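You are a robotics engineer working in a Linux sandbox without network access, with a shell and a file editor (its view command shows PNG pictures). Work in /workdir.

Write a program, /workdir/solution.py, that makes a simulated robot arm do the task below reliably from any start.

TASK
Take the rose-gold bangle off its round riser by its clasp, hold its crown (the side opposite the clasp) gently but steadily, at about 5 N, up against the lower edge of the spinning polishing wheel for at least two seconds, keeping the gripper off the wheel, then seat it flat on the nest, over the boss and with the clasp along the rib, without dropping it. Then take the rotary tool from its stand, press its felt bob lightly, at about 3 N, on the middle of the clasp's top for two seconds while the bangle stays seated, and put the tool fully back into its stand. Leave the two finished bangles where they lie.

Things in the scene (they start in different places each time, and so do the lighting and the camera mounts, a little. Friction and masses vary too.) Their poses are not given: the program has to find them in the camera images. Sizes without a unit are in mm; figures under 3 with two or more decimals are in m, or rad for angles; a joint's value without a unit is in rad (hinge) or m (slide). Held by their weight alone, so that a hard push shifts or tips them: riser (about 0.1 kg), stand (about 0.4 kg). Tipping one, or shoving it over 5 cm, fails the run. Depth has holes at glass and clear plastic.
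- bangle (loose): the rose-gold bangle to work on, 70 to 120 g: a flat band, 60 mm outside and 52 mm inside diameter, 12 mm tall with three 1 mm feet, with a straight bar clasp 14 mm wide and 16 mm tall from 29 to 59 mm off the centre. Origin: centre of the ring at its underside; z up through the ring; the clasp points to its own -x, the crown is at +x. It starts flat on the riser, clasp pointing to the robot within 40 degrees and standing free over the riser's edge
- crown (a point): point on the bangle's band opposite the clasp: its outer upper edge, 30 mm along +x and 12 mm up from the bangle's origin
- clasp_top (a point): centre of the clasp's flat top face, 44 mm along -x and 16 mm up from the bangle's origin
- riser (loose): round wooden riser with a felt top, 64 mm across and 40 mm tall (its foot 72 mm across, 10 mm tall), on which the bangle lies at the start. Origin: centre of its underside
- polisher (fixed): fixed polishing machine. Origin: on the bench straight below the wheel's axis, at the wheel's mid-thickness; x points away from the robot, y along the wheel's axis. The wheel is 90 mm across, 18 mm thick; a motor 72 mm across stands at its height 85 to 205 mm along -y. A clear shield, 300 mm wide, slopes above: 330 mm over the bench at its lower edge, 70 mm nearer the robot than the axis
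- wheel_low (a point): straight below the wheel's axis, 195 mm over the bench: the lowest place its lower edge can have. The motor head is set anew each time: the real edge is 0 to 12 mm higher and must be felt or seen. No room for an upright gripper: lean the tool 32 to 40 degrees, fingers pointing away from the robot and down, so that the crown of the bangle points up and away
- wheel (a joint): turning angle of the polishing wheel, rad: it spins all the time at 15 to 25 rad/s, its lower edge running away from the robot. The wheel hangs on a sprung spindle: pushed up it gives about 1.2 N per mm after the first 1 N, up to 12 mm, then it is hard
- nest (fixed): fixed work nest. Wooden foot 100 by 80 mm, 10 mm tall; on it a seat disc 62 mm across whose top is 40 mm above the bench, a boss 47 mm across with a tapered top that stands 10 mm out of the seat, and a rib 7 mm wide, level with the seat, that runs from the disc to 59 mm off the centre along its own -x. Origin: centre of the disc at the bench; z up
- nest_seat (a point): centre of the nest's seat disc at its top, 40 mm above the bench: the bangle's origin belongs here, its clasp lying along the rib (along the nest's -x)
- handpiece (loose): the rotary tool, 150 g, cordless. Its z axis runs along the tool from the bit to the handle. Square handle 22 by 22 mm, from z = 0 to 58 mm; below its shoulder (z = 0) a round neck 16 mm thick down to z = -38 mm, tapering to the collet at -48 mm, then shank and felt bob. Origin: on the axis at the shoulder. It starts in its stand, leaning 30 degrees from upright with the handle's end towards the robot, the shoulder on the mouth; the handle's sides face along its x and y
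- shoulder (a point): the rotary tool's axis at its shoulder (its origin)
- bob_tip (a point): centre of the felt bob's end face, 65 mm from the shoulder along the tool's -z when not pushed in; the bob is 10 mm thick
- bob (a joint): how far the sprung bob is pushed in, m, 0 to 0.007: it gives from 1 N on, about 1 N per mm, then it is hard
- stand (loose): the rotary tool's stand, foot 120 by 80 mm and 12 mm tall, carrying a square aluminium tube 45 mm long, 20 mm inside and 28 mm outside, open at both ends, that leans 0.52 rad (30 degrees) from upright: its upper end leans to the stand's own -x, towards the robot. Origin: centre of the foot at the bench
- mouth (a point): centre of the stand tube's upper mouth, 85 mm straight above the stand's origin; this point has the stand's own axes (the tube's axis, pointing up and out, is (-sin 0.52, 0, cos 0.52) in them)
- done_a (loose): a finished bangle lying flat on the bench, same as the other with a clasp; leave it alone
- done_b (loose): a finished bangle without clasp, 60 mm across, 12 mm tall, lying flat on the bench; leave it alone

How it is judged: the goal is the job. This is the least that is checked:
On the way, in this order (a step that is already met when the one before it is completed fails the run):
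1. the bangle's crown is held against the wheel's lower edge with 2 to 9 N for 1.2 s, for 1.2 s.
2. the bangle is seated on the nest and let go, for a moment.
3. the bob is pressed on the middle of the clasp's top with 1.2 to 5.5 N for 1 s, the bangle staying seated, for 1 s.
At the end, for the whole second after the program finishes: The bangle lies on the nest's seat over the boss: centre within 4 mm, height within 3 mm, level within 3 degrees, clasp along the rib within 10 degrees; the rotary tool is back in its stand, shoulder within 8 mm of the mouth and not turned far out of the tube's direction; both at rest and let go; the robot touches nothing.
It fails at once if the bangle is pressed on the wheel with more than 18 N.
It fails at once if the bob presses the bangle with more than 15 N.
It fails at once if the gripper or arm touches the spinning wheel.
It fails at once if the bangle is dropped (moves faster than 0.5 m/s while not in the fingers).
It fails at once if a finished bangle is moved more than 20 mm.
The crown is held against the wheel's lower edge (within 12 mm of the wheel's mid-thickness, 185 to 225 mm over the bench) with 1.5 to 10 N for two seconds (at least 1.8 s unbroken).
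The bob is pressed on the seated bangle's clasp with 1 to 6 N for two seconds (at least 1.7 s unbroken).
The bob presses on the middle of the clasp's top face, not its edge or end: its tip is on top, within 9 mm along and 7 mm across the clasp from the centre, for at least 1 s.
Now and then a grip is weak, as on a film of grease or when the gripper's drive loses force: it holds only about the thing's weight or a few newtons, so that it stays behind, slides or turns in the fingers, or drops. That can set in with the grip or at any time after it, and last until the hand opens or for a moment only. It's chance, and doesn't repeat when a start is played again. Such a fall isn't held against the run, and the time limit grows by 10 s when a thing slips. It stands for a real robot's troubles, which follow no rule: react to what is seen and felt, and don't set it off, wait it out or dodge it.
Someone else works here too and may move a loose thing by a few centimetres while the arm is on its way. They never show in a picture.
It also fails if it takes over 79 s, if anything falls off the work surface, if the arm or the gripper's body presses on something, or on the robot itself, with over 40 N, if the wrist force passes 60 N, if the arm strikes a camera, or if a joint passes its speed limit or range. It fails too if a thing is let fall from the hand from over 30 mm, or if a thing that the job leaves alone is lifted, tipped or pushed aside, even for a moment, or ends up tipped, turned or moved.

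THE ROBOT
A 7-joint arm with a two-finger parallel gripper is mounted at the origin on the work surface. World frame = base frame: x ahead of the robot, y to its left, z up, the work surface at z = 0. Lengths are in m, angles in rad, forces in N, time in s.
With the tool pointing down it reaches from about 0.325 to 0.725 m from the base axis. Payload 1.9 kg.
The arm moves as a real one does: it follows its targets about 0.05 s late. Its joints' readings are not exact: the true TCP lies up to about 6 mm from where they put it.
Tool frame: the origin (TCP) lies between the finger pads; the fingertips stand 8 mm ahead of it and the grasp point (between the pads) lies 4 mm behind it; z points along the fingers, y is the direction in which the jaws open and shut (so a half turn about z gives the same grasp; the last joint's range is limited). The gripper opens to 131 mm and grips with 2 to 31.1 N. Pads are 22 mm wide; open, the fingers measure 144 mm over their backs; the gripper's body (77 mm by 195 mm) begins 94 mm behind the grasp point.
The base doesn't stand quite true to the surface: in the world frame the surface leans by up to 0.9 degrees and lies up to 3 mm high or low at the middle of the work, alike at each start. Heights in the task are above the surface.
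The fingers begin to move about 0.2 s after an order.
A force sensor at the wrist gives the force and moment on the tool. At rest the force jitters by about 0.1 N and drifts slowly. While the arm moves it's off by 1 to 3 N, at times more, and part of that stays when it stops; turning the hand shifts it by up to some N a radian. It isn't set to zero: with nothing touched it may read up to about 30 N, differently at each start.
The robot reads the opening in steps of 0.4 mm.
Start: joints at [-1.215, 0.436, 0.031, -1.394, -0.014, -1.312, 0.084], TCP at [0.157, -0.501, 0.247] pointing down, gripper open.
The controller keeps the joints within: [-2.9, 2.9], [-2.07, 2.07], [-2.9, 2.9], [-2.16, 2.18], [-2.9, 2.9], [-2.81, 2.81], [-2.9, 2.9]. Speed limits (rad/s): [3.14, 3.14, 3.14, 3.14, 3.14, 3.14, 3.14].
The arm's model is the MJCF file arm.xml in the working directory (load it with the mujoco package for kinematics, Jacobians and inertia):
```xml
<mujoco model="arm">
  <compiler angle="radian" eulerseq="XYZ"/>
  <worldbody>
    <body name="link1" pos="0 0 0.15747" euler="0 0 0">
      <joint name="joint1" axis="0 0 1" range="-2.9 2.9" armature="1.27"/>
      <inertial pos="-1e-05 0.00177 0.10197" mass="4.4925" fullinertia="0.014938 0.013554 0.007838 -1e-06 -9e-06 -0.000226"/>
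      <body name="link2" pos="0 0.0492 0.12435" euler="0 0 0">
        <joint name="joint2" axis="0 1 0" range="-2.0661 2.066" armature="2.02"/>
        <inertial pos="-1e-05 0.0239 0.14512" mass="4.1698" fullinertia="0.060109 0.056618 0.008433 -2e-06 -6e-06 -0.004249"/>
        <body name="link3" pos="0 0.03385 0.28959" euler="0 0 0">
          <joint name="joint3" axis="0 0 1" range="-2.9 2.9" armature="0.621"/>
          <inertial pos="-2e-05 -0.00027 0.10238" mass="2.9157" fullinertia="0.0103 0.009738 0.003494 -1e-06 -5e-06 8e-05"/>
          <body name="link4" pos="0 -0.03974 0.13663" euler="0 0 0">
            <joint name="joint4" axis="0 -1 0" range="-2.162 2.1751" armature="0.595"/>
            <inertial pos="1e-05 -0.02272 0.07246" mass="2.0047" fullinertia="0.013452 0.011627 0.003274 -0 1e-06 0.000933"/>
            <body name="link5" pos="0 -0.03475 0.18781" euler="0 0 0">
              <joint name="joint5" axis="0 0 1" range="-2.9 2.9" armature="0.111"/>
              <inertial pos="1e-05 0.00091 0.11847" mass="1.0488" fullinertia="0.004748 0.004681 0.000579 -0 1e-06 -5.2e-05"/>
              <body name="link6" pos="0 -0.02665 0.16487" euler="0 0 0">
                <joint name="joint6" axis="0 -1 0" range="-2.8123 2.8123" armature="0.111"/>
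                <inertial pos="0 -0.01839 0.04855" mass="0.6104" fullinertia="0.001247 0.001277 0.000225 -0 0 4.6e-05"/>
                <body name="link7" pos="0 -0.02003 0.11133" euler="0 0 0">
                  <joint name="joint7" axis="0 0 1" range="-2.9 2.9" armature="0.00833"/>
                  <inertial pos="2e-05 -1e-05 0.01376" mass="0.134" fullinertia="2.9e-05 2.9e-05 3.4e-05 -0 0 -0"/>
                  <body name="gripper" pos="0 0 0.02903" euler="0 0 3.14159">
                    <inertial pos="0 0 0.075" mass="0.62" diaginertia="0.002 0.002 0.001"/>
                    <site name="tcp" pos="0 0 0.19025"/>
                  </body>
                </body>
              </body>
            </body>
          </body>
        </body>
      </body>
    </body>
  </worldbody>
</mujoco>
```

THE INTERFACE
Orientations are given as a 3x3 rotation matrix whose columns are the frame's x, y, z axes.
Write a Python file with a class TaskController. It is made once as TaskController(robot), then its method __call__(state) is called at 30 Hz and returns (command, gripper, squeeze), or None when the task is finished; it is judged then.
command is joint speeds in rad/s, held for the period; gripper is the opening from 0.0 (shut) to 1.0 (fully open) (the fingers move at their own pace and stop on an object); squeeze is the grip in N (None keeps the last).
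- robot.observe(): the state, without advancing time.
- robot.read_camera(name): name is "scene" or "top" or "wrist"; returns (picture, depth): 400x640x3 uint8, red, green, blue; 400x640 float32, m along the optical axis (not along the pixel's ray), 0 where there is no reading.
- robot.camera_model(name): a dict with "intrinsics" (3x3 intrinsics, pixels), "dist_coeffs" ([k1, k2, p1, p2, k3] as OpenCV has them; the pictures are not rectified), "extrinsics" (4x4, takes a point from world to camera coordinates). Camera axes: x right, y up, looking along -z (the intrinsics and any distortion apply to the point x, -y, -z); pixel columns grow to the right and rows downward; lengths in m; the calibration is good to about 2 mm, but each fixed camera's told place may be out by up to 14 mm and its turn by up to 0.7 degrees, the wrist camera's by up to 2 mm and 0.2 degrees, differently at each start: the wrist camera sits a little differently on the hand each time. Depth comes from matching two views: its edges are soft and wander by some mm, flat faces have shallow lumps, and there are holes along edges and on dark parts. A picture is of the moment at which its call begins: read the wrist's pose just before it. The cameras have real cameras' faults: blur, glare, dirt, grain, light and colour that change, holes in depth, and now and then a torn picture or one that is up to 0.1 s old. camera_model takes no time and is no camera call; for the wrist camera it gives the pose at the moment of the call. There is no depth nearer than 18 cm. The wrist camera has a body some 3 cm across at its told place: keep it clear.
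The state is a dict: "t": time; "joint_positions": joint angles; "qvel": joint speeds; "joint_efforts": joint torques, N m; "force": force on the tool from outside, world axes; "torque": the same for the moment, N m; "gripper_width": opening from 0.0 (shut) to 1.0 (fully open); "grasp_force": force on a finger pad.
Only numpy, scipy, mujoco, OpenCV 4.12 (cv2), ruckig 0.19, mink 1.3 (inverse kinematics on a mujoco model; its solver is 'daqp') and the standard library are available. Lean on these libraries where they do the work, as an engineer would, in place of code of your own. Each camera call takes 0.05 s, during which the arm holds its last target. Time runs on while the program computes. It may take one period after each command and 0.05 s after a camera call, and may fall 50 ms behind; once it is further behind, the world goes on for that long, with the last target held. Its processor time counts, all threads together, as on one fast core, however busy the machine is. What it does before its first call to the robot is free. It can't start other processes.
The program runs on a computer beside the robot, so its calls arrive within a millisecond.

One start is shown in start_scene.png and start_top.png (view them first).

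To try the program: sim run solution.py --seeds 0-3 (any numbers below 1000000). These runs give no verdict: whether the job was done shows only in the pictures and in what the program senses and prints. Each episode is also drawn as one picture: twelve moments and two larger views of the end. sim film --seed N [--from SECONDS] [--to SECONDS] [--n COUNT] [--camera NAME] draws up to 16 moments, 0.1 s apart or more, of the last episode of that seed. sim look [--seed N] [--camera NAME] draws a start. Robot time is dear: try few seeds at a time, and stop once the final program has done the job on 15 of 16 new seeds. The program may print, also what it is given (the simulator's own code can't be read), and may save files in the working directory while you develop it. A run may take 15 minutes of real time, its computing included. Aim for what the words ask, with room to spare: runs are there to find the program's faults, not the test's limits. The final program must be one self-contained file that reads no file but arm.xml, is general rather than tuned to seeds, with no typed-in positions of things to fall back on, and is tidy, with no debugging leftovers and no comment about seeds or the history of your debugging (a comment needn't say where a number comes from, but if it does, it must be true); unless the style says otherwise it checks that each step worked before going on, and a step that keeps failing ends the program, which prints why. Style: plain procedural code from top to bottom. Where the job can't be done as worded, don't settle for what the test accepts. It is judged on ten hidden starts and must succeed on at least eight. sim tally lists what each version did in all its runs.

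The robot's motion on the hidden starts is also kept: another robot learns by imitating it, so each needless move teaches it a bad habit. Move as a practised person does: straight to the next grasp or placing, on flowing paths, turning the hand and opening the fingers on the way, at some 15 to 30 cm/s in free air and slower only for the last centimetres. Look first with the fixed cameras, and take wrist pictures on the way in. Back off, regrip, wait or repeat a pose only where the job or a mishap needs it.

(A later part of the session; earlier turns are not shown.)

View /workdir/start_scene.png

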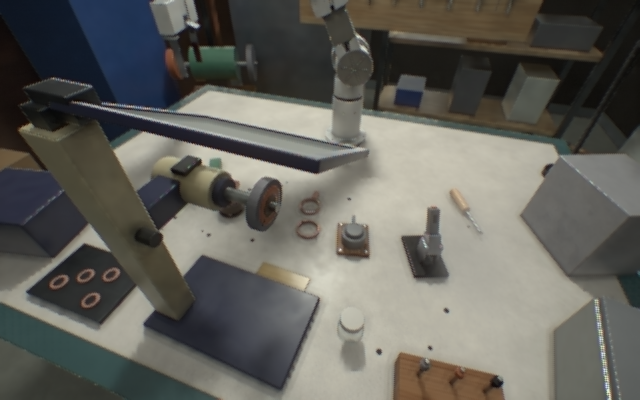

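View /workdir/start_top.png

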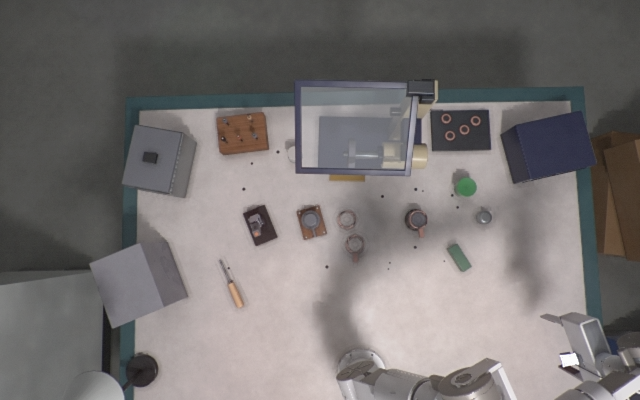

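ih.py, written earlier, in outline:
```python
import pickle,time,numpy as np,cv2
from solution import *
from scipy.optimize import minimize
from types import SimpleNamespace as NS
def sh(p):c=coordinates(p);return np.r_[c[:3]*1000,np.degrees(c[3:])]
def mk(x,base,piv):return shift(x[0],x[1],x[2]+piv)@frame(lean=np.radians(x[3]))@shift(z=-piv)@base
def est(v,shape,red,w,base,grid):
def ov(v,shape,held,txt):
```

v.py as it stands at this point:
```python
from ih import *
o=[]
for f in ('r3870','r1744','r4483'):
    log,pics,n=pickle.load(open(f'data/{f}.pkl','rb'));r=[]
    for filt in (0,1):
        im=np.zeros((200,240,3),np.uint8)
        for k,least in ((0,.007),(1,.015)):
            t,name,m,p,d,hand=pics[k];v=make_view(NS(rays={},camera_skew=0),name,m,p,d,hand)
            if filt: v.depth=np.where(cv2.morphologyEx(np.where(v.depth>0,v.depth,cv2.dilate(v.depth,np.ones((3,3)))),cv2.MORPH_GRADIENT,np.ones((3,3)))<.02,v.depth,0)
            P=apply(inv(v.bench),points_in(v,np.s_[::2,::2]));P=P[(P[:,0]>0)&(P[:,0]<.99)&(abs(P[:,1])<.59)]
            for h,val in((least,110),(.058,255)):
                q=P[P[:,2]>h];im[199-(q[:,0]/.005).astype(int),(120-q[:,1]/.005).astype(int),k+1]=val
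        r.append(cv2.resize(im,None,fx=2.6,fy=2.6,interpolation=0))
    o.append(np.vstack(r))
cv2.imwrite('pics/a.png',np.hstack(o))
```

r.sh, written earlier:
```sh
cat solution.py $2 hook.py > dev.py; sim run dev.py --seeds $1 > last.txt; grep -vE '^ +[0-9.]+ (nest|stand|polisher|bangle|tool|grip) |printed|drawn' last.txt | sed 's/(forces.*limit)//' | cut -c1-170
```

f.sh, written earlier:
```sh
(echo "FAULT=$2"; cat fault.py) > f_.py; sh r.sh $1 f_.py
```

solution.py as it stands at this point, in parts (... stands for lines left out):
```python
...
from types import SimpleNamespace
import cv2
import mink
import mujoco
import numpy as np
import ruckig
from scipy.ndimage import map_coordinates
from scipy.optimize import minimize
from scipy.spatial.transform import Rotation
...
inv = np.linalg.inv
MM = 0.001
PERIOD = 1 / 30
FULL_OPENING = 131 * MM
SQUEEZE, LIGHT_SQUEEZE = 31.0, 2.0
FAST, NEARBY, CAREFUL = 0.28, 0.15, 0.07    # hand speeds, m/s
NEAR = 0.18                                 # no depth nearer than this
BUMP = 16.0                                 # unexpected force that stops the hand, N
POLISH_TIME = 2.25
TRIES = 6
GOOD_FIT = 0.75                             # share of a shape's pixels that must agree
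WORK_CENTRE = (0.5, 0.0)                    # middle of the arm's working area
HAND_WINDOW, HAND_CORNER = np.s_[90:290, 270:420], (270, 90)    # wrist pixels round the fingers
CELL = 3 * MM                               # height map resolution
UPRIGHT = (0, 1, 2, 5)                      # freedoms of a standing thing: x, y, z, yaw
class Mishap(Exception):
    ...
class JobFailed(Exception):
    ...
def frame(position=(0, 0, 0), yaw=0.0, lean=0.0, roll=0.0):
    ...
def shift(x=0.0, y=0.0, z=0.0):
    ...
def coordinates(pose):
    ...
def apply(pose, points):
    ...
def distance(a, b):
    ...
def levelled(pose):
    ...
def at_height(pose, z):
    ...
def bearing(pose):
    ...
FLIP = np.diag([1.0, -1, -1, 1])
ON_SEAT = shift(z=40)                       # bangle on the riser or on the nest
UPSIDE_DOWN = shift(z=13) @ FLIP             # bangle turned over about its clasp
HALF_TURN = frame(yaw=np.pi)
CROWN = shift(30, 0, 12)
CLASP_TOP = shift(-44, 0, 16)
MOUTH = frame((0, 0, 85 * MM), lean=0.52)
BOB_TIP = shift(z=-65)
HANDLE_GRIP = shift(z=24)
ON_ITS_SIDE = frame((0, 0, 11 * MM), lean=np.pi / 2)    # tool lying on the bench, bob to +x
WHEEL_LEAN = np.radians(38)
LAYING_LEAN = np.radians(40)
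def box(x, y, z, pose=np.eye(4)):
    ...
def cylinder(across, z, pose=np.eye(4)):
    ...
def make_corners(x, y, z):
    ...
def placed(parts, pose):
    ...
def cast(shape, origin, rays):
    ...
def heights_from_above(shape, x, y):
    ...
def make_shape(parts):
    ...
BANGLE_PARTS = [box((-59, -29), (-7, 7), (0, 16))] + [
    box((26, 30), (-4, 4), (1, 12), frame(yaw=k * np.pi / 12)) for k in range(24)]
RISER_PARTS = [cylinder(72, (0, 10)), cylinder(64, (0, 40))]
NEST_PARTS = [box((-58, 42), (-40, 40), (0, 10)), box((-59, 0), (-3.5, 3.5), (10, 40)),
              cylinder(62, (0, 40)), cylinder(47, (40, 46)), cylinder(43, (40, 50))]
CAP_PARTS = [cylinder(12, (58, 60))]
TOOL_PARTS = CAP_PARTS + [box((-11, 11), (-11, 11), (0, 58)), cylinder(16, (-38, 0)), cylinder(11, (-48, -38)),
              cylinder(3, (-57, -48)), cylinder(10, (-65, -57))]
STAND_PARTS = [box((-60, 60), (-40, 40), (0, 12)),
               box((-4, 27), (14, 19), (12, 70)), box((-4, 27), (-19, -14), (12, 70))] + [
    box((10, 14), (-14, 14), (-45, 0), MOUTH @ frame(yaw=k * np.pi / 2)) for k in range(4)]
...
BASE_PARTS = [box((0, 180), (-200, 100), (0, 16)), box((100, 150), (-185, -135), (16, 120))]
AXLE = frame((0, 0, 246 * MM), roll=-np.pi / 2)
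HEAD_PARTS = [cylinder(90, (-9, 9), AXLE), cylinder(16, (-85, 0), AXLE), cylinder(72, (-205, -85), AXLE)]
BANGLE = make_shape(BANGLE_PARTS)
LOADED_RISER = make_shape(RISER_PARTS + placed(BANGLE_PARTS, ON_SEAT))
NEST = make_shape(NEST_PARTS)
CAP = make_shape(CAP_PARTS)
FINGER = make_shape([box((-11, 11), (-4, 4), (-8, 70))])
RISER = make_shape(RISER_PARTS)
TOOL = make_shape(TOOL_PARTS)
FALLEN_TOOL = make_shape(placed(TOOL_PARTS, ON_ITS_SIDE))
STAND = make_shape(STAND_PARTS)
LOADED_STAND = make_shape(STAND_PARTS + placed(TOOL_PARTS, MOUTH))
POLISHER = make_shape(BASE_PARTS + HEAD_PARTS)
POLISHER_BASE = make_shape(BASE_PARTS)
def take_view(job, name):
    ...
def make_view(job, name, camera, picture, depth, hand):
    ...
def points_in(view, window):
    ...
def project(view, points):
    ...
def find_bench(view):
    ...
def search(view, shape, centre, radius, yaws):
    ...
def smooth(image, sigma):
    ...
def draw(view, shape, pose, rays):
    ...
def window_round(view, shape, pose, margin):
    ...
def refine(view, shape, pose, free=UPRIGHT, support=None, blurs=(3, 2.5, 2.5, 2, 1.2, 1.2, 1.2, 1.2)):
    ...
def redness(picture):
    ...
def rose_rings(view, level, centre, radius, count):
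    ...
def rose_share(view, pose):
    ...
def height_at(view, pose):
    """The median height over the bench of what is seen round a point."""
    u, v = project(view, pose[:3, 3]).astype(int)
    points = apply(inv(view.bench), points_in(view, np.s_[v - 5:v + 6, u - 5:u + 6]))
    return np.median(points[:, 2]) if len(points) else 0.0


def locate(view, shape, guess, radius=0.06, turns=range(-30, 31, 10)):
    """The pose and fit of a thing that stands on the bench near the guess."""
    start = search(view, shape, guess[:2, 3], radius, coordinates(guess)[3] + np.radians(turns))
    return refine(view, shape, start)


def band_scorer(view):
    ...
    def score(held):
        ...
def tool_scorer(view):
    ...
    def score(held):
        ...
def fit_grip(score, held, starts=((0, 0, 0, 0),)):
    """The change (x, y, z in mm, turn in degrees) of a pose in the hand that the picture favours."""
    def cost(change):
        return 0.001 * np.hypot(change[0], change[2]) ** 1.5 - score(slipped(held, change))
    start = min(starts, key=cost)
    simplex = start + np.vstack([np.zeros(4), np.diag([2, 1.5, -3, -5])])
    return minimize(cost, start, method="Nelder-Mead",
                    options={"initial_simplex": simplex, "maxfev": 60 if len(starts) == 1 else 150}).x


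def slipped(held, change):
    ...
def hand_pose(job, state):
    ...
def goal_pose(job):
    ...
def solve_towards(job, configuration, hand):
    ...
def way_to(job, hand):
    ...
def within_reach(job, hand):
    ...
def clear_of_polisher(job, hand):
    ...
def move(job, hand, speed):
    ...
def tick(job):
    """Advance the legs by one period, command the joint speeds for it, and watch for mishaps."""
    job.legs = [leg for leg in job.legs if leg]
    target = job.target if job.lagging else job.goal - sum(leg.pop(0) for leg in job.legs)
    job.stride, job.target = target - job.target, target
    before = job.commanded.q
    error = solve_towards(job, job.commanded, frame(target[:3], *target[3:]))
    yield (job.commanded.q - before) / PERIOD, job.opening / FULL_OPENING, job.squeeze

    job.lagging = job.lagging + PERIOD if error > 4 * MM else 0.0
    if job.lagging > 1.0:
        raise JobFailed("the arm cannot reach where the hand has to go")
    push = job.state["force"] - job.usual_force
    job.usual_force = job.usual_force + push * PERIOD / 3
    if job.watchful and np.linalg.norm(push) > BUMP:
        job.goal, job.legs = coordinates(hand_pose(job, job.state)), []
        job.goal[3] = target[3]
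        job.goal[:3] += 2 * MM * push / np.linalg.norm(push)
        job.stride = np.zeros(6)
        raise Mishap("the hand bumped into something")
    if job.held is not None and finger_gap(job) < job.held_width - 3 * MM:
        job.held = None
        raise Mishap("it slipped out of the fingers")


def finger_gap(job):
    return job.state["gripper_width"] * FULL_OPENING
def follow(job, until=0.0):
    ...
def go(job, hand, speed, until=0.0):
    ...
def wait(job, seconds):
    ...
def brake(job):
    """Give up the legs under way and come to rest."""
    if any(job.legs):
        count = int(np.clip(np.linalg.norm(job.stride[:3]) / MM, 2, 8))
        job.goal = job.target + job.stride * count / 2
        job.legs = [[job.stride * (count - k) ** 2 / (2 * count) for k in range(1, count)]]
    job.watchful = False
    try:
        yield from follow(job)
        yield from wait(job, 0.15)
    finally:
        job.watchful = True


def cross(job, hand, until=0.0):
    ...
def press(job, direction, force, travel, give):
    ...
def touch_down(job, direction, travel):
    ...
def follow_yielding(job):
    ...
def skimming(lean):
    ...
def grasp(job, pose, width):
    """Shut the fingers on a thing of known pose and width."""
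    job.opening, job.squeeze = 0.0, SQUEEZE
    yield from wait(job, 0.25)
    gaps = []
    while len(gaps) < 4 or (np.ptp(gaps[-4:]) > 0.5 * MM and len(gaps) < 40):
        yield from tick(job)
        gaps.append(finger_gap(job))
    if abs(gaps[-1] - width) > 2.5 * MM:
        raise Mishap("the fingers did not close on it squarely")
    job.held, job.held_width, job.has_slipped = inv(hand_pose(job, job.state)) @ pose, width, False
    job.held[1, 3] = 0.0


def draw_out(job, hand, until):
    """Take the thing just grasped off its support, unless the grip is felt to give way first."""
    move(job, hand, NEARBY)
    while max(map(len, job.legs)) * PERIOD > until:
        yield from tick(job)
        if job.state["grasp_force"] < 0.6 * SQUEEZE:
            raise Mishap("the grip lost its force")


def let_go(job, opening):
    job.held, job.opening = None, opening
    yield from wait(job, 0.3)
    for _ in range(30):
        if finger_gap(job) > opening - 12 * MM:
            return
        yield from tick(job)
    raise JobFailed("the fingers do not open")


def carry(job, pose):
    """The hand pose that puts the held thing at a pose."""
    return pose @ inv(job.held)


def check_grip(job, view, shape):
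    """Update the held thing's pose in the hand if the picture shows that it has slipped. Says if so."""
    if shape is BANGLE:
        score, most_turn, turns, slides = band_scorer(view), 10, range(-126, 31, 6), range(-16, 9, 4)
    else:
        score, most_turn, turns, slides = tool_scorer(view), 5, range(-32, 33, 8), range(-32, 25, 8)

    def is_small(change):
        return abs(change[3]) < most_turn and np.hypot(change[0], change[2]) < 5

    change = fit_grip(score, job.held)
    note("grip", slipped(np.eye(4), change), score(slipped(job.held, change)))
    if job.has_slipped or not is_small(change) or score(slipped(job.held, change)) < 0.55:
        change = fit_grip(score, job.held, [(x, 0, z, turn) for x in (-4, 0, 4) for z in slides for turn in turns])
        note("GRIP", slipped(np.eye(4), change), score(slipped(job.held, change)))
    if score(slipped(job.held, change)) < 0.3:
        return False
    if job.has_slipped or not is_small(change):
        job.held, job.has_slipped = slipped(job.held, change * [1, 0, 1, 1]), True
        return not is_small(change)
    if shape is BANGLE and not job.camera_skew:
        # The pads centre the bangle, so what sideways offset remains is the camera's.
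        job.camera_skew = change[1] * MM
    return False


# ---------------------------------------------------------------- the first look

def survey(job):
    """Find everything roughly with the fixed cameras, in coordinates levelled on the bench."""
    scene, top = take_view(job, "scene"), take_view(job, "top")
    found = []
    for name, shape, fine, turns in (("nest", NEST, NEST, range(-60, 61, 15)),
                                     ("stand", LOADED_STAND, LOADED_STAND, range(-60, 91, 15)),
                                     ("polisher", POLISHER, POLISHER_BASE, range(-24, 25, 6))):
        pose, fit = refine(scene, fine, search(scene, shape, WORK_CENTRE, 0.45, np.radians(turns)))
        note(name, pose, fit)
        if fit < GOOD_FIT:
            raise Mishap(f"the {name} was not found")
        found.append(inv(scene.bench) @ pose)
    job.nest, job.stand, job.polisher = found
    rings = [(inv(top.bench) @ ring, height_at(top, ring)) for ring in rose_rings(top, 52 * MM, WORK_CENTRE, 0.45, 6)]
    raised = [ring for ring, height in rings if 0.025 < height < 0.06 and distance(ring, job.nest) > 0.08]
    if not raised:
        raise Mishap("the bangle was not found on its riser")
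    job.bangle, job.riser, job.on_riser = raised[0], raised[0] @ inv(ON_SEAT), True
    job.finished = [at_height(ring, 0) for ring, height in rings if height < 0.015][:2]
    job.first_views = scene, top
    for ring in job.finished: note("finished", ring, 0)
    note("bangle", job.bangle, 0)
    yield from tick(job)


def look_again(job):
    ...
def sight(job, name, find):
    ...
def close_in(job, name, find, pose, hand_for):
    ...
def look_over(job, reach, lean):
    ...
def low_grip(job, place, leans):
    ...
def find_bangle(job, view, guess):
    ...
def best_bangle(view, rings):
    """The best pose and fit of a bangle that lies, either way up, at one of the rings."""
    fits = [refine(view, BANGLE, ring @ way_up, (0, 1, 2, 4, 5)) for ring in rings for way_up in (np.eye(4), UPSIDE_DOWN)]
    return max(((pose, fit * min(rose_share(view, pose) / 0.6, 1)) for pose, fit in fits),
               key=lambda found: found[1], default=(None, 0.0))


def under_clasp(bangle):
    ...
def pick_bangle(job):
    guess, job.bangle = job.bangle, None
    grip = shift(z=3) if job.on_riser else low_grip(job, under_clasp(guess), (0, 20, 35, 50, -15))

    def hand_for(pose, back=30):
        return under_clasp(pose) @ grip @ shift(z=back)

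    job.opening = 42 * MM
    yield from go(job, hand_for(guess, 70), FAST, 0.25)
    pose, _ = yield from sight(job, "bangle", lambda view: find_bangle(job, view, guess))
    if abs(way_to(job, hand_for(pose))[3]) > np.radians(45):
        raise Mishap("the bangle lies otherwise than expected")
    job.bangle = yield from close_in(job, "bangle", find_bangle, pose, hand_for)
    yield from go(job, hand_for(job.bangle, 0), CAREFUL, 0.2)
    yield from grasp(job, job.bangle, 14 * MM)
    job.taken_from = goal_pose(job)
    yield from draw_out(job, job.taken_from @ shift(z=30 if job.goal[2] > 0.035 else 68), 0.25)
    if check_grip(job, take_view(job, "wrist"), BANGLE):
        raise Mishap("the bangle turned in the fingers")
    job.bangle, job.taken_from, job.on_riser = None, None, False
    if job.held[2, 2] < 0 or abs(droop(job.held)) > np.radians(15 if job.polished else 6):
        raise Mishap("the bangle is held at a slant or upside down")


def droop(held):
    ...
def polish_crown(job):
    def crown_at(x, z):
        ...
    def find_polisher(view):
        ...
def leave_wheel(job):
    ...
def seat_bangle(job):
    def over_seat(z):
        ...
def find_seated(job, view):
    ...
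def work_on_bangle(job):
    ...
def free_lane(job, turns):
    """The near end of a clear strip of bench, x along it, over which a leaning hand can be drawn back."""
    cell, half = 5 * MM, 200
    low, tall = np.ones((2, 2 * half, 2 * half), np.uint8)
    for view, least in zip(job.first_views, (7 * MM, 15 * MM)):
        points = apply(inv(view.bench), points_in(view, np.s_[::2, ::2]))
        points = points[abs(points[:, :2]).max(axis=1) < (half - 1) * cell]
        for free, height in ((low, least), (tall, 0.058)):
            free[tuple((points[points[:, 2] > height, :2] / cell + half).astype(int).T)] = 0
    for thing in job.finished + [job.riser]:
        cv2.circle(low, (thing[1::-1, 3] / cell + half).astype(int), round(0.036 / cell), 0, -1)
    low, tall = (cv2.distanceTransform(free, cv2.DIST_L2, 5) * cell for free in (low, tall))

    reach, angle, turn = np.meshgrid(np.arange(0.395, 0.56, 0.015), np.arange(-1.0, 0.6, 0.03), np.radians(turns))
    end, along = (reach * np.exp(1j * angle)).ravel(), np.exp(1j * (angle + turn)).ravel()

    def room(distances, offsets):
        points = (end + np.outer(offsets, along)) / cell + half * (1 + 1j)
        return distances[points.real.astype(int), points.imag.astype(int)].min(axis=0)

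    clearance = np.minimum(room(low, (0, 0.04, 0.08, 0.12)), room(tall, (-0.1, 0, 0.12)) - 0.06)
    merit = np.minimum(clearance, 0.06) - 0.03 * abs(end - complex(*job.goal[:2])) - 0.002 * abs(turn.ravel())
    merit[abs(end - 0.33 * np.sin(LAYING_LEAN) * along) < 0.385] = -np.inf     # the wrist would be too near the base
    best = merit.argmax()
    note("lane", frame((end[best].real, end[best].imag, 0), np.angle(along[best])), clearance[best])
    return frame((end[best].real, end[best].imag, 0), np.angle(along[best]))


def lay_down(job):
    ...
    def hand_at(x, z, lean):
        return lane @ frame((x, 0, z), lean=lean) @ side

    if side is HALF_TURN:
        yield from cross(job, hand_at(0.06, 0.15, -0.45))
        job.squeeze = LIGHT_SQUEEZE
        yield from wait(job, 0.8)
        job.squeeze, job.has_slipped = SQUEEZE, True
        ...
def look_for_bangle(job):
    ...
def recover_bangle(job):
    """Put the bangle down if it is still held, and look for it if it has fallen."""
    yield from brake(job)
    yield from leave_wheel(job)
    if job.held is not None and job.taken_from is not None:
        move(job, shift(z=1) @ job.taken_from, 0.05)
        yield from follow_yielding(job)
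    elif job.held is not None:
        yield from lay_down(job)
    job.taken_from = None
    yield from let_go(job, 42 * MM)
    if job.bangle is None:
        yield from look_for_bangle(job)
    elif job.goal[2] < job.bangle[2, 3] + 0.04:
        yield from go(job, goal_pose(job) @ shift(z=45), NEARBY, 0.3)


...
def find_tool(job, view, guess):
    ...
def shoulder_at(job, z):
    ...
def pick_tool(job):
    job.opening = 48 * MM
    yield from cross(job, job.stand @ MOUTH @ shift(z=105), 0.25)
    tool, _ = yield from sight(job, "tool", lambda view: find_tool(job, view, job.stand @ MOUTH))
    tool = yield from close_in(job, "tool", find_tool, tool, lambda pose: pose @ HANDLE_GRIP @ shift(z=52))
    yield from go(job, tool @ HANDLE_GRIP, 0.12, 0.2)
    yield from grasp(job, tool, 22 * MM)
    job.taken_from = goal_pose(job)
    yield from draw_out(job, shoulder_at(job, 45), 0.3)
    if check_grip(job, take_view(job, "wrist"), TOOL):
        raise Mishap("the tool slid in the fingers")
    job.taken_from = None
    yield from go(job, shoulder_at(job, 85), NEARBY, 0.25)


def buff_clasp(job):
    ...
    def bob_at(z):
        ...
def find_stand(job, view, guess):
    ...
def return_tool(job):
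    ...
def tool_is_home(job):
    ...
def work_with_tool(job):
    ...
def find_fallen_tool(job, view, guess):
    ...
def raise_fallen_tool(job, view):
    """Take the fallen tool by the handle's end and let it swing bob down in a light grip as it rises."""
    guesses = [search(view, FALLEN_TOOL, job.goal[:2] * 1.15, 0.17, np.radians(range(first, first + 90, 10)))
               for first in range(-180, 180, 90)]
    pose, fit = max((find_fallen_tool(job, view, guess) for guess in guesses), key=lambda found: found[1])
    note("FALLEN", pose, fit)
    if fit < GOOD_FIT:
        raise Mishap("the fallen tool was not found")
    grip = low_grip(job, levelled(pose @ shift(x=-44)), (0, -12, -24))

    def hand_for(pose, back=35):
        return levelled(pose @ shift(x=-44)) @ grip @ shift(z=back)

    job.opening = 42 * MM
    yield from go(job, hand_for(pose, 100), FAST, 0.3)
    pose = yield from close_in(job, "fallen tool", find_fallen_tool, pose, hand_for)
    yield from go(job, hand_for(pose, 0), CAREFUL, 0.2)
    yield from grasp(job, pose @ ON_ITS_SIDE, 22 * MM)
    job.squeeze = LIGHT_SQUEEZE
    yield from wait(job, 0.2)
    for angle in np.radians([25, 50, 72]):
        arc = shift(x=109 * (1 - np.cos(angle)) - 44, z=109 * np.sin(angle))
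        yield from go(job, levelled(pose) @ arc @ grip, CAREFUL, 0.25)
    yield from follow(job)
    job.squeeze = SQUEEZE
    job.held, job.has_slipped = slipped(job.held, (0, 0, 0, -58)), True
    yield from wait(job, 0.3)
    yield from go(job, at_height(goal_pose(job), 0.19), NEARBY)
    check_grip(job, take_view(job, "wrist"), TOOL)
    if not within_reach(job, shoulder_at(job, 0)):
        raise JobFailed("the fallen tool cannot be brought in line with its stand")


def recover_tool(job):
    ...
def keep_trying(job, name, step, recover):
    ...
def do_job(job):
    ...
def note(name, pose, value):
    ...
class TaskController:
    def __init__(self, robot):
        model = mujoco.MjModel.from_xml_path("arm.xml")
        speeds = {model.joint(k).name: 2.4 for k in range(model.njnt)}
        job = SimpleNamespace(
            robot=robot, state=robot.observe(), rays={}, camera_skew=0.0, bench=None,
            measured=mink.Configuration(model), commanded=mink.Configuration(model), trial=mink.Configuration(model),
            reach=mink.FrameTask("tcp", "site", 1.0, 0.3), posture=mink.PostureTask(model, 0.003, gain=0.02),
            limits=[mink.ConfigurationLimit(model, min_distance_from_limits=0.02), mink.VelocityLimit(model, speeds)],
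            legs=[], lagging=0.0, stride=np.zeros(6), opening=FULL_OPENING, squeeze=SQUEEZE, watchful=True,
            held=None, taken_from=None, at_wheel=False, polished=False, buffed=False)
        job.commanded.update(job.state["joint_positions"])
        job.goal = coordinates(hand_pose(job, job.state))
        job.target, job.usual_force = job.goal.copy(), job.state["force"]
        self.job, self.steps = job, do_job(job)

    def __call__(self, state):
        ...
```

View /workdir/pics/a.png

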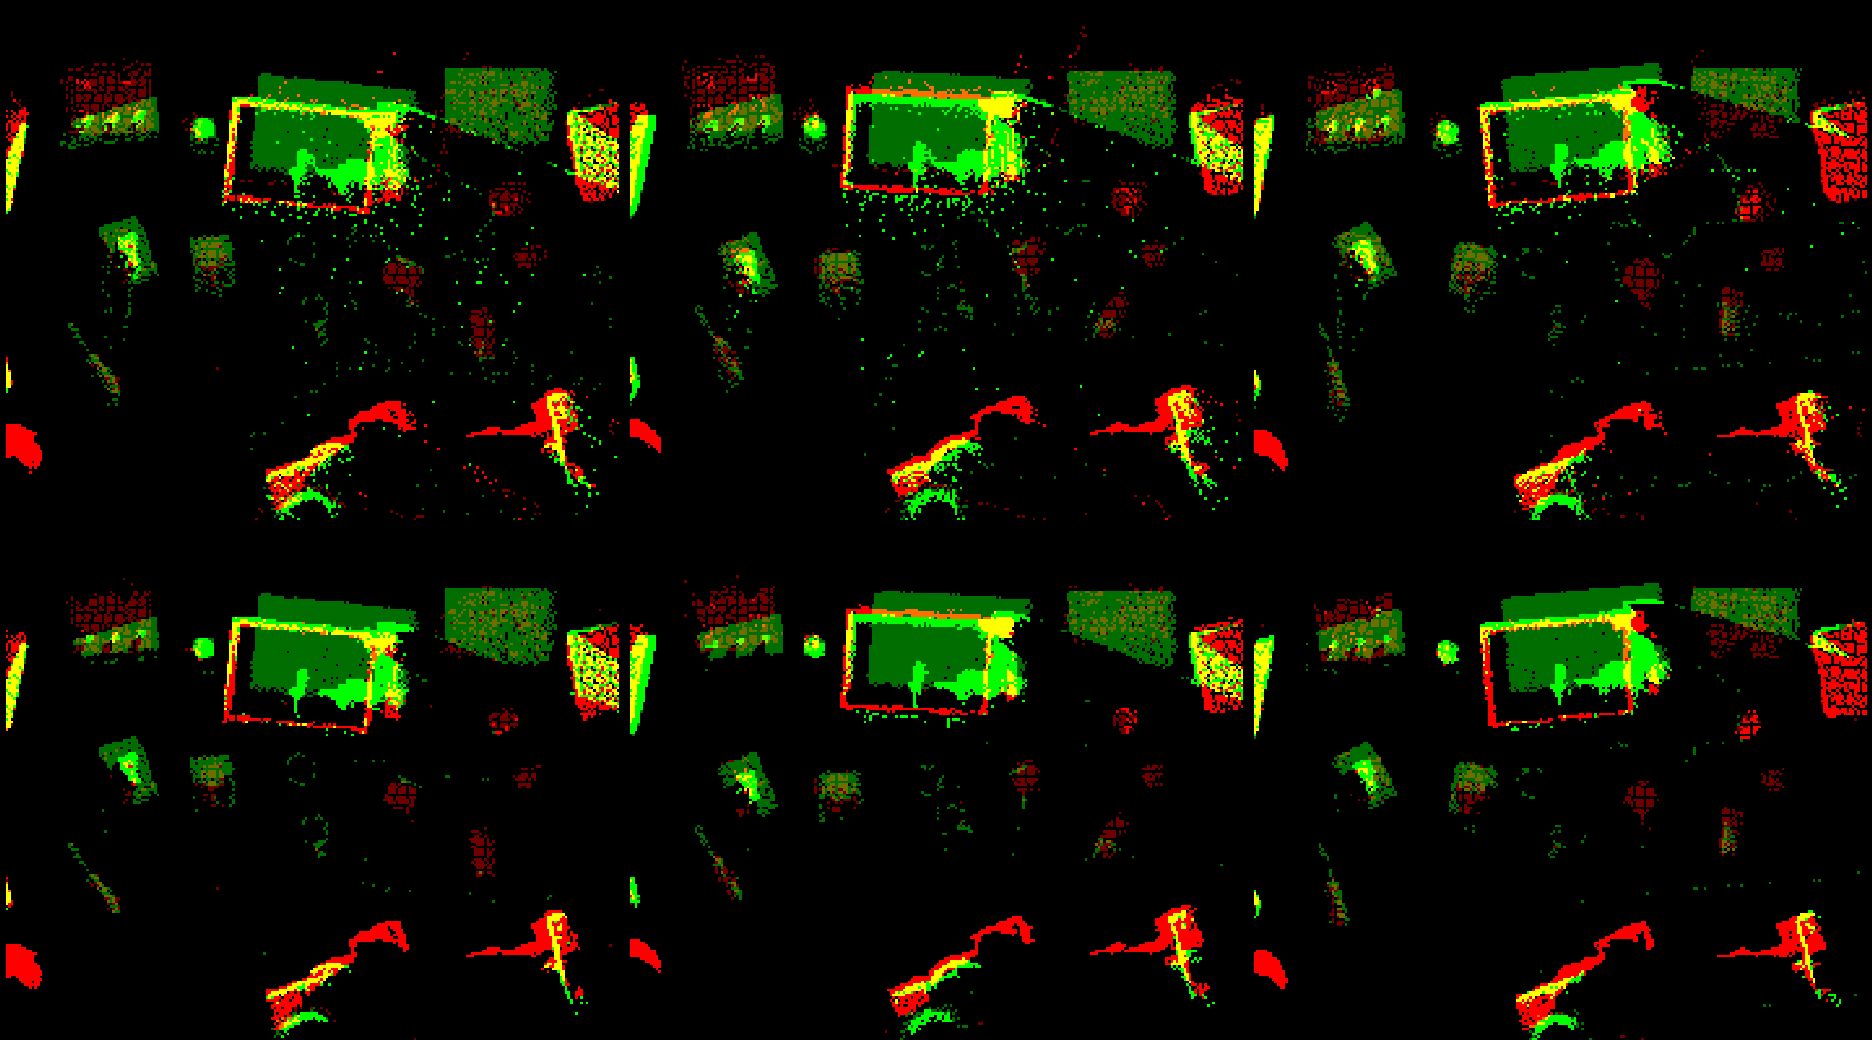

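```bash
cd /workdir; python - <<'E'
s=open('solution.py').read()
def rep(a,b,n=1):
    global s
    assert s.count(a)==n,(s.count(a),a)
    s=s.replace(a,b)
def sect(a,b,new):
    global s
    i=s.index(a);j=s.index(b,i);s=s[:i]+new+s[j:]
sect("    for view, least in zip(job.first_views","    low, tall = (cv2.distanceT",'''    top = job.first_top
    depth = cv2.medianBlur(top.depth, 5)
    points = apply(inv(top.bench) @ top.pose, (top.rays * depth[..., None])[depth > 0])
    points = points[abs(points[:, :2]).max(axis=1) < (half - 1) * cell]
    for free, height in ((low, 0.011), (tall, 0.06)):
        free[tuple((points[points[:, 2] > height, :2] / cell + half).astype(int).T)] = 0
    known = [(job.riser, 0.04), (job.nest, 0.06), (job.stand, 0.07)] + [(done, 0.05) for done in job.finished]
    for thing, radius in known:
        cv2.circle(low, (thing[1::-1, 3] / cell + half).astype(int), round(radius / cell), 0, -1)
''')
rep("job.first_views = scene, top","job.first_top = top")
rep("refine(view, BANGLE, ring @ way_up, (0, 1, 2, 4, 5))","refine(view, BANGLE, ring @ way_up, range(6))")
rep('''    job.opening = 42 * MM
    yield from go(job, hand_for(guess, 70)''','''    job.opening = (42 if job.on_riser else 26) * MM
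    yield from go(job, hand_for(guess, 70)''')
rep('''    yield from let_go(job, 42 * MM)
    if job.bangle is None''','''    yield from let_go(job, (42 if job.on_riser else 26) * MM)
    if job.bangle is None''')
rep("finger_gap(job) > opening - 12 * MM","finger_gap(job) > opening - 6 * MM")
rep('''        raise Mishap("it slipped out of the fingers")
''','''        raise Mishap("it slipped out of the fingers")
    job.weak_for = job.weak_for + PERIOD if job.state["grasp_force"] < 0.9 * SQUEEZE else 0.0
    if job.needs_firm_grip and job.weak_for > 0.2:
        raise Mishap("the grip lost its force")
''')
sect("def draw_out(","def let_go(","")
rep("yield from draw_out(job, job.taken_from @ shift(z=30 if job.goal[2] > 0.035 else 68), 0.25)","yield from go(job, job.taken_from @ shift(z=30 if job.goal[2] > 0.035 else 68), NEARBY, 0.25)")
rep("yield from draw_out(job, shoulder_at(job, 45), 0.3)","yield from go(job, shoulder_at(job, 45), NEARBY, 0.3)")
rep("    job.held[1, 3] = 0.0\n","    job.held[1, 3] = 0.0\n    job.needs_firm_grip = True\n")
rep("    job.held, job.opening = None, opening\n","    job.held, job.needs_firm_grip, job.opening = None, False, opening\n")
rep('''    """Give up the legs under way and come to rest."""
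''','''    """Give up the legs under way and come to rest."""
    job.needs_firm_grip = False
''')
rep('''    job.taken_from = None
    yield from go(job, shoulder_at(job, 85), NEARBY, 0.25)''','''    yield from go(job, shoulder_at(job, 85), NEARBY, 0.25)
    job.taken_from, job.needs_firm_grip = None, False     # out of the tube, the way on is as short as the way back''')
rep('''    job.squeeze = LIGHT_SQUEEZE
    yield from wait(job, 0.2)
''','''    job.squeeze, job.needs_firm_grip = LIGHT_SQUEEZE, False
    yield from wait(job, 0.2)
''')
rep("held=None, taken_from","held=None, needs_firm_grip=False, weak_for=0.0, taken_from")
rep("def locate(view, shape, guess, radius=0.06,","def locate(view, shape, guess, radius=0.07,")
sect("def check_grip(","# ---------------------------------------------------------------- the first look",'''def check_grip(job, view, shape):
    """Say whether the held thing has slipped in the fingers, and if so measure where it now is."""
    if shape is BANGLE:
        scorer, most_turn, turns, slides = band_scorer, 10, range(-126, 31, 6), range(-16, 9, 4)
    else:
        scorer, most_turn, turns, slides = tool_scorer, 5, range(-32, 33, 8), range(-32, 25, 8)

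    def is_small(change):
        return abs(change[3]) < most_turn and np.hypot(change[0], change[2]) < 5

    change, score = fit_grip(scorer(view), job.held)
    note("grip", slipped(np.eye(4), change), score)
    if is_small(change) and score > 0.55 and not job.has_slipped:
        if shape is BANGLE and not job.camera_skew:
            # The pads centre the bangle, so what sideways offset remains is the camera's.
            job.camera_skew = change[1] * MM
        return False
    starts = [(x, 0, z, turn) for x in (-4, 0, 4) for z in slides for turn in turns]
    change, score = fit_grip(scorer(take_view(job, "wrist")), job.held, starts)
    note("GRIP", slipped(np.eye(4), change), score)
    if score < 0.25:
        raise Mishap("the held thing cannot be made out between the fingers")
    if job.has_slipped or not is_small(change):
        job.held, job.has_slipped = slipped(job.held, change * [1, 0, 1, 1]), True
    return not is_small(change)


''')
rep('''    return minimize(cost, start, method="Nelder-Mead",
                    options={"initial_simplex": simplex, "maxfev": 60 if len(starts) == 1 else 150}).x
''','''    change = minimize(cost, start, method="Nelder-Mead",
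                      options={"initial_simplex": simplex, "maxfev": 60 if len(starts) == 1 else 150}).x
    return change, score(slipped(held, change))
''')
rep("that the picture favours.","that the picture favours, and its score.")
open('solution.py','w').write(s)
E
cat > flip.py <<'E'

_pb=pick_bangle
_N=[0]
def pick_bangle(job):
    yield from _pb(job)
    _N[0]+=1
    if _N[0]==1:
        job.held=job.held@UPSIDE_DOWN;raise Mishap('TEST flip')
E
cat > moved.py <<'E'

_sv=survey
def survey(job):
    yield from _sv(job)
    r=np.random.default_rng(int(abs(job.state['force'][0])*1000))
    for n in ('bangle','stand'):
        a=r.uniform(0,6.28);p=getattr(job,n)
        setattr(job,n,shift(42*np.cos(a),42*np.sin(a))@p@frame(yaw=r.choice([-.3,.3])))
_rt=return_tool
def return_tool(job):
    job.stand=shift(-25,-28)@job.stand@frame(yaw=.2)
    yield from _rt(job)
E
sh r.sh 23 flip.py; grep -E ' bangle ' last.txt | cut -c1-100; sh r.sh 24-25 moved.py; sh f.sh 26 "(.014,1.0,'weak',99)"; sh f.sh 19 "(.014,7.0,'drop',.3)"
```

```text
seed 23: ran (56.57 s, 0.48 s of it while the program computed)
  peaks : {'wrist_N': 6.74, 'joint_speed': 0.63}
    4.3 s, work on the bangle: TEST flip
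     4.60 lane      [ 386.5 -136.7    0.0 | -109.5  -0.0   0.0] 0.064
    7.48 SAG True 2.0
    7.52 SAG False 31.0
     9.28 GRIP      [  -8.2    0.3    4.0 |   0.0 -39.9   0.0] 0.4997
    17.4 s, work on the bangle: the bangle is held at a slant or upside down
    17.63 lane      [ 386.5 -136.7    0.0 | -109.5  -0.0   0.0] 0.064
    22.05 SAG True 2.0
    22.08 SAG False 31.0
    23.85 GRIP      [  -5.7   -1.1    1.4 |   0.0 -41.3   0.0] 0.5089
    38.65 pressed   [   0.1   -0.6  210.2 |   0.1  38.0  -0.1] 1.0
    50.98 pressed   [   0.4   -1.2   -2.4 |  16.3   0.9   0.0] 1.0
    55.22 end       [  -2.0   -0.3   -0.2 |  -0.0  -0.0   0.0] 1.0
    data/r9439.pkl
1 run
     0.00 bangle    [ 483.0 -218.0   40.0 |  -8.0  -0.0   0.0] 0.0
     2.45 bangle    [ 490.8 -208.8   42.7 |  -9.5  -0.6  -0.3] 0.9787
     2.97 bangle    [ 490.9 -208.8   42.3 |  -9.1  -0.6  -0.3] 0.974
    15.35 bangle    [ 371.5 -185.3   17.2 | -110.2  -3.6 -179.0] 0.987
    15.87 bangle    [ 371.5 -185.6   17.2 | -109.5  -3.6 -178.9] 0.9859
    17.4 s, work on the bangle: the bangle is held at a slant or upside down
    29.82 bangle    [ 369.8 -190.5    2.5 | -110.3  -0.6   0.5] 0.9828
    30.33 bangle    [ 369.9 -190.8    2.9 | -109.6  -0.1   0.4] 0.9819
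    42.35 seated bangle [   0.2    0.2   -0.2 |  -0.0  -0.0   0.0] 0.9768
    47.70 seated bangle [   1.1    0.2   -0.7 |   0.1  -0.0   0.0] 0.8785
seed 24: ran (28.58 s, 0.6 s of it while the program computed)
  peaks : {'wrist_N': 7.97, 'joint_speed': 0.44}
    10.47 pressed   [   0.1   -0.6  207.4 |   0.1  38.0  -0.1] 1.0
    23.03 pressed   [   0.8   -0.8   -2.4 |  46.5   0.8  -0.2] 1.0
    27.23 end       [  -2.4   -0.2    0.2 |   0.0  -0.0  -0.0] 1.0
    data/r1355.pkl
seed 25: ran (28.37 s, 0.55 s of it while the program computed)
  peaks : {'wrist_N': 6.73, 'joint_speed': 0.41}
    10.12 pressed   [   0.1   -0.6  201.5 |   0.1  38.0  -0.1] 1.0
    22.78 pressed   [   0.4   -1.2   -2.5 |  23.2   0.7  -0.2] 1.0
    27.02 end       [  -1.6    0.3    0.2 |  -0.0  -0.0   0.0] 1.0
    data/r576.pkl
2 run
seed 26: ran (40.28 s, 0.46 s of it while the program computed)
  peaks : {'wrist_N': 6.49, 'joint_speed': 0.68}
     4.33 GRIP      [  -1.0    0.6   -0.4 |   0.0  -0.0   0.0] 0.3915
    4.96 FAULT (0.014, 1.0, 'weak', 99)
    4.99 SAG True 2.0
    5.2 s, work on the bangle: the grip lost its force
     5.56 GRIP      [  -9.0    0.0    9.8 | 180.0 -80.6 180.0] 0.3546
     5.56 lane      [ 352.2  178.9    0.0 | 101.9  -0.0   0.0] 0.0649
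     8.03 GRIP      [  -6.2    1.8  -10.5 |   0.0 -10.6   0.0] 0.4752
    12.06 SAG False 2.0
    22.59 pressed   [  -0.0   -0.6  212.8 |   0.1  38.0  -0.1] 1.0
    34.79 pressed   [   0.4   -1.1   -1.8 |  21.0   0.9  -0.2] 1.0
    38.92 end       [  -2.0   -0.1   -0.5 |  -0.0  -0.0  -0.0] 1.0
    data/r3932.pkl
1 run
seed 19: ran (44.18 s, 0.68 s of it while the program computed)
  peaks : {'wrist_N': 6.61, 'joint_speed': 0.71}
    10.48 pressed   [   0.1   -0.5  204.7 |   0.1  38.0  -0.2] 1.0
    11.28 FAULT (0.014, 7.0, 'drop', 0.3)
    11.52 SAG True 0.0
    11.7 s, work on the bangle: the grip lost its force
    11.8 s, work on the bangle: it slipped out of the fingers
    11.85 SAG False 0.0
    14.15 FALLEN    [ 562.0   95.8   -4.7 | -34.6  -1.0  -1.5] 0.9872
    17.6 s, work on the bangle: the bangle is held at a slant or upside down
    17.84 lane      [ 362.3  157.5    0.0 |  98.5  -0.0   0.0] 0.0599
    38.86 pressed   [   0.6   -1.1   -1.8 |  20.8   0.7  -0.0] 1.0
    42.83 end       [  -1.8   -0.4    0.4 |   0.0  -0.0  -0.0] 1.0
    data/r2940.pkl
1 run
```

```bash
cd /workdir; cat > v.py <<'E'
from ih import *
import glob,re
o=[];R=[]
for f in glob.glob('data/r*.pkl'):
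    log,pics,notes=pickle.load(open(f,'rb'))
    for n in notes:
        m=re.match(r' *([\d.]+) grip +\[(.*)\] (.*)',n)
        if m:
            x=[float(a) for a in m[2].replace('|','').split()]
            if abs(x[4])<6 and np.hypot(x[0],x[2])<4 and float(m[3])<2:R.append((float(m[3]),f,float(m[1])))
R.sort();print(len(R),R[:14])
for sc,f,t in R[:14]:
    log,pics,notes=pickle.load(open(f,'rb'));p=min(pics,key=lambda p:abs(p[0]-t));s=np.s_[110:270,280:400]
    o.append(np.vstack([cv2.resize(x,None,fx=2.2,fy=2.2) for x in (p[3][s][...,::-1],cv2.applyColorMap(np.clip(redness(p[3])[s]*400+50,0,255).astype(np.uint8),cv2.COLORMAP_TURBO))]))
sheet(o)
E
python v.py
```

View /workdir/pics/a.png

```text
166 [(0.0492, 'data/r4483.pkl', 9.4), (0.3847, 'data/r3932.pkl', 4.33), (0.4219, 'data/r1744.pkl', 8.96), (0.5541, 'data/r1744.pkl', 6.17), (0.5605, 'data/r3932.pkl', 31.51), (0.5821, 'data/r3932.pkl', 24.06), (0.6105, 'data/r3616.pkl', 24.39), (0.6302, 'data/r3616.pkl', 4.74), (0.6562, 'data/r3932.pkl', 35.83), (0.6829, 'data/r3630.pkl', 12.21), (0.6903, 'data/r3630.pkl', 4.54), (0.6986, 'data/r7732.pkl', 20.12), (0.7082, 'data/r1589.pkl', 10.9), (0.7148, 'data/r7732.pkl', 18.93)]
```

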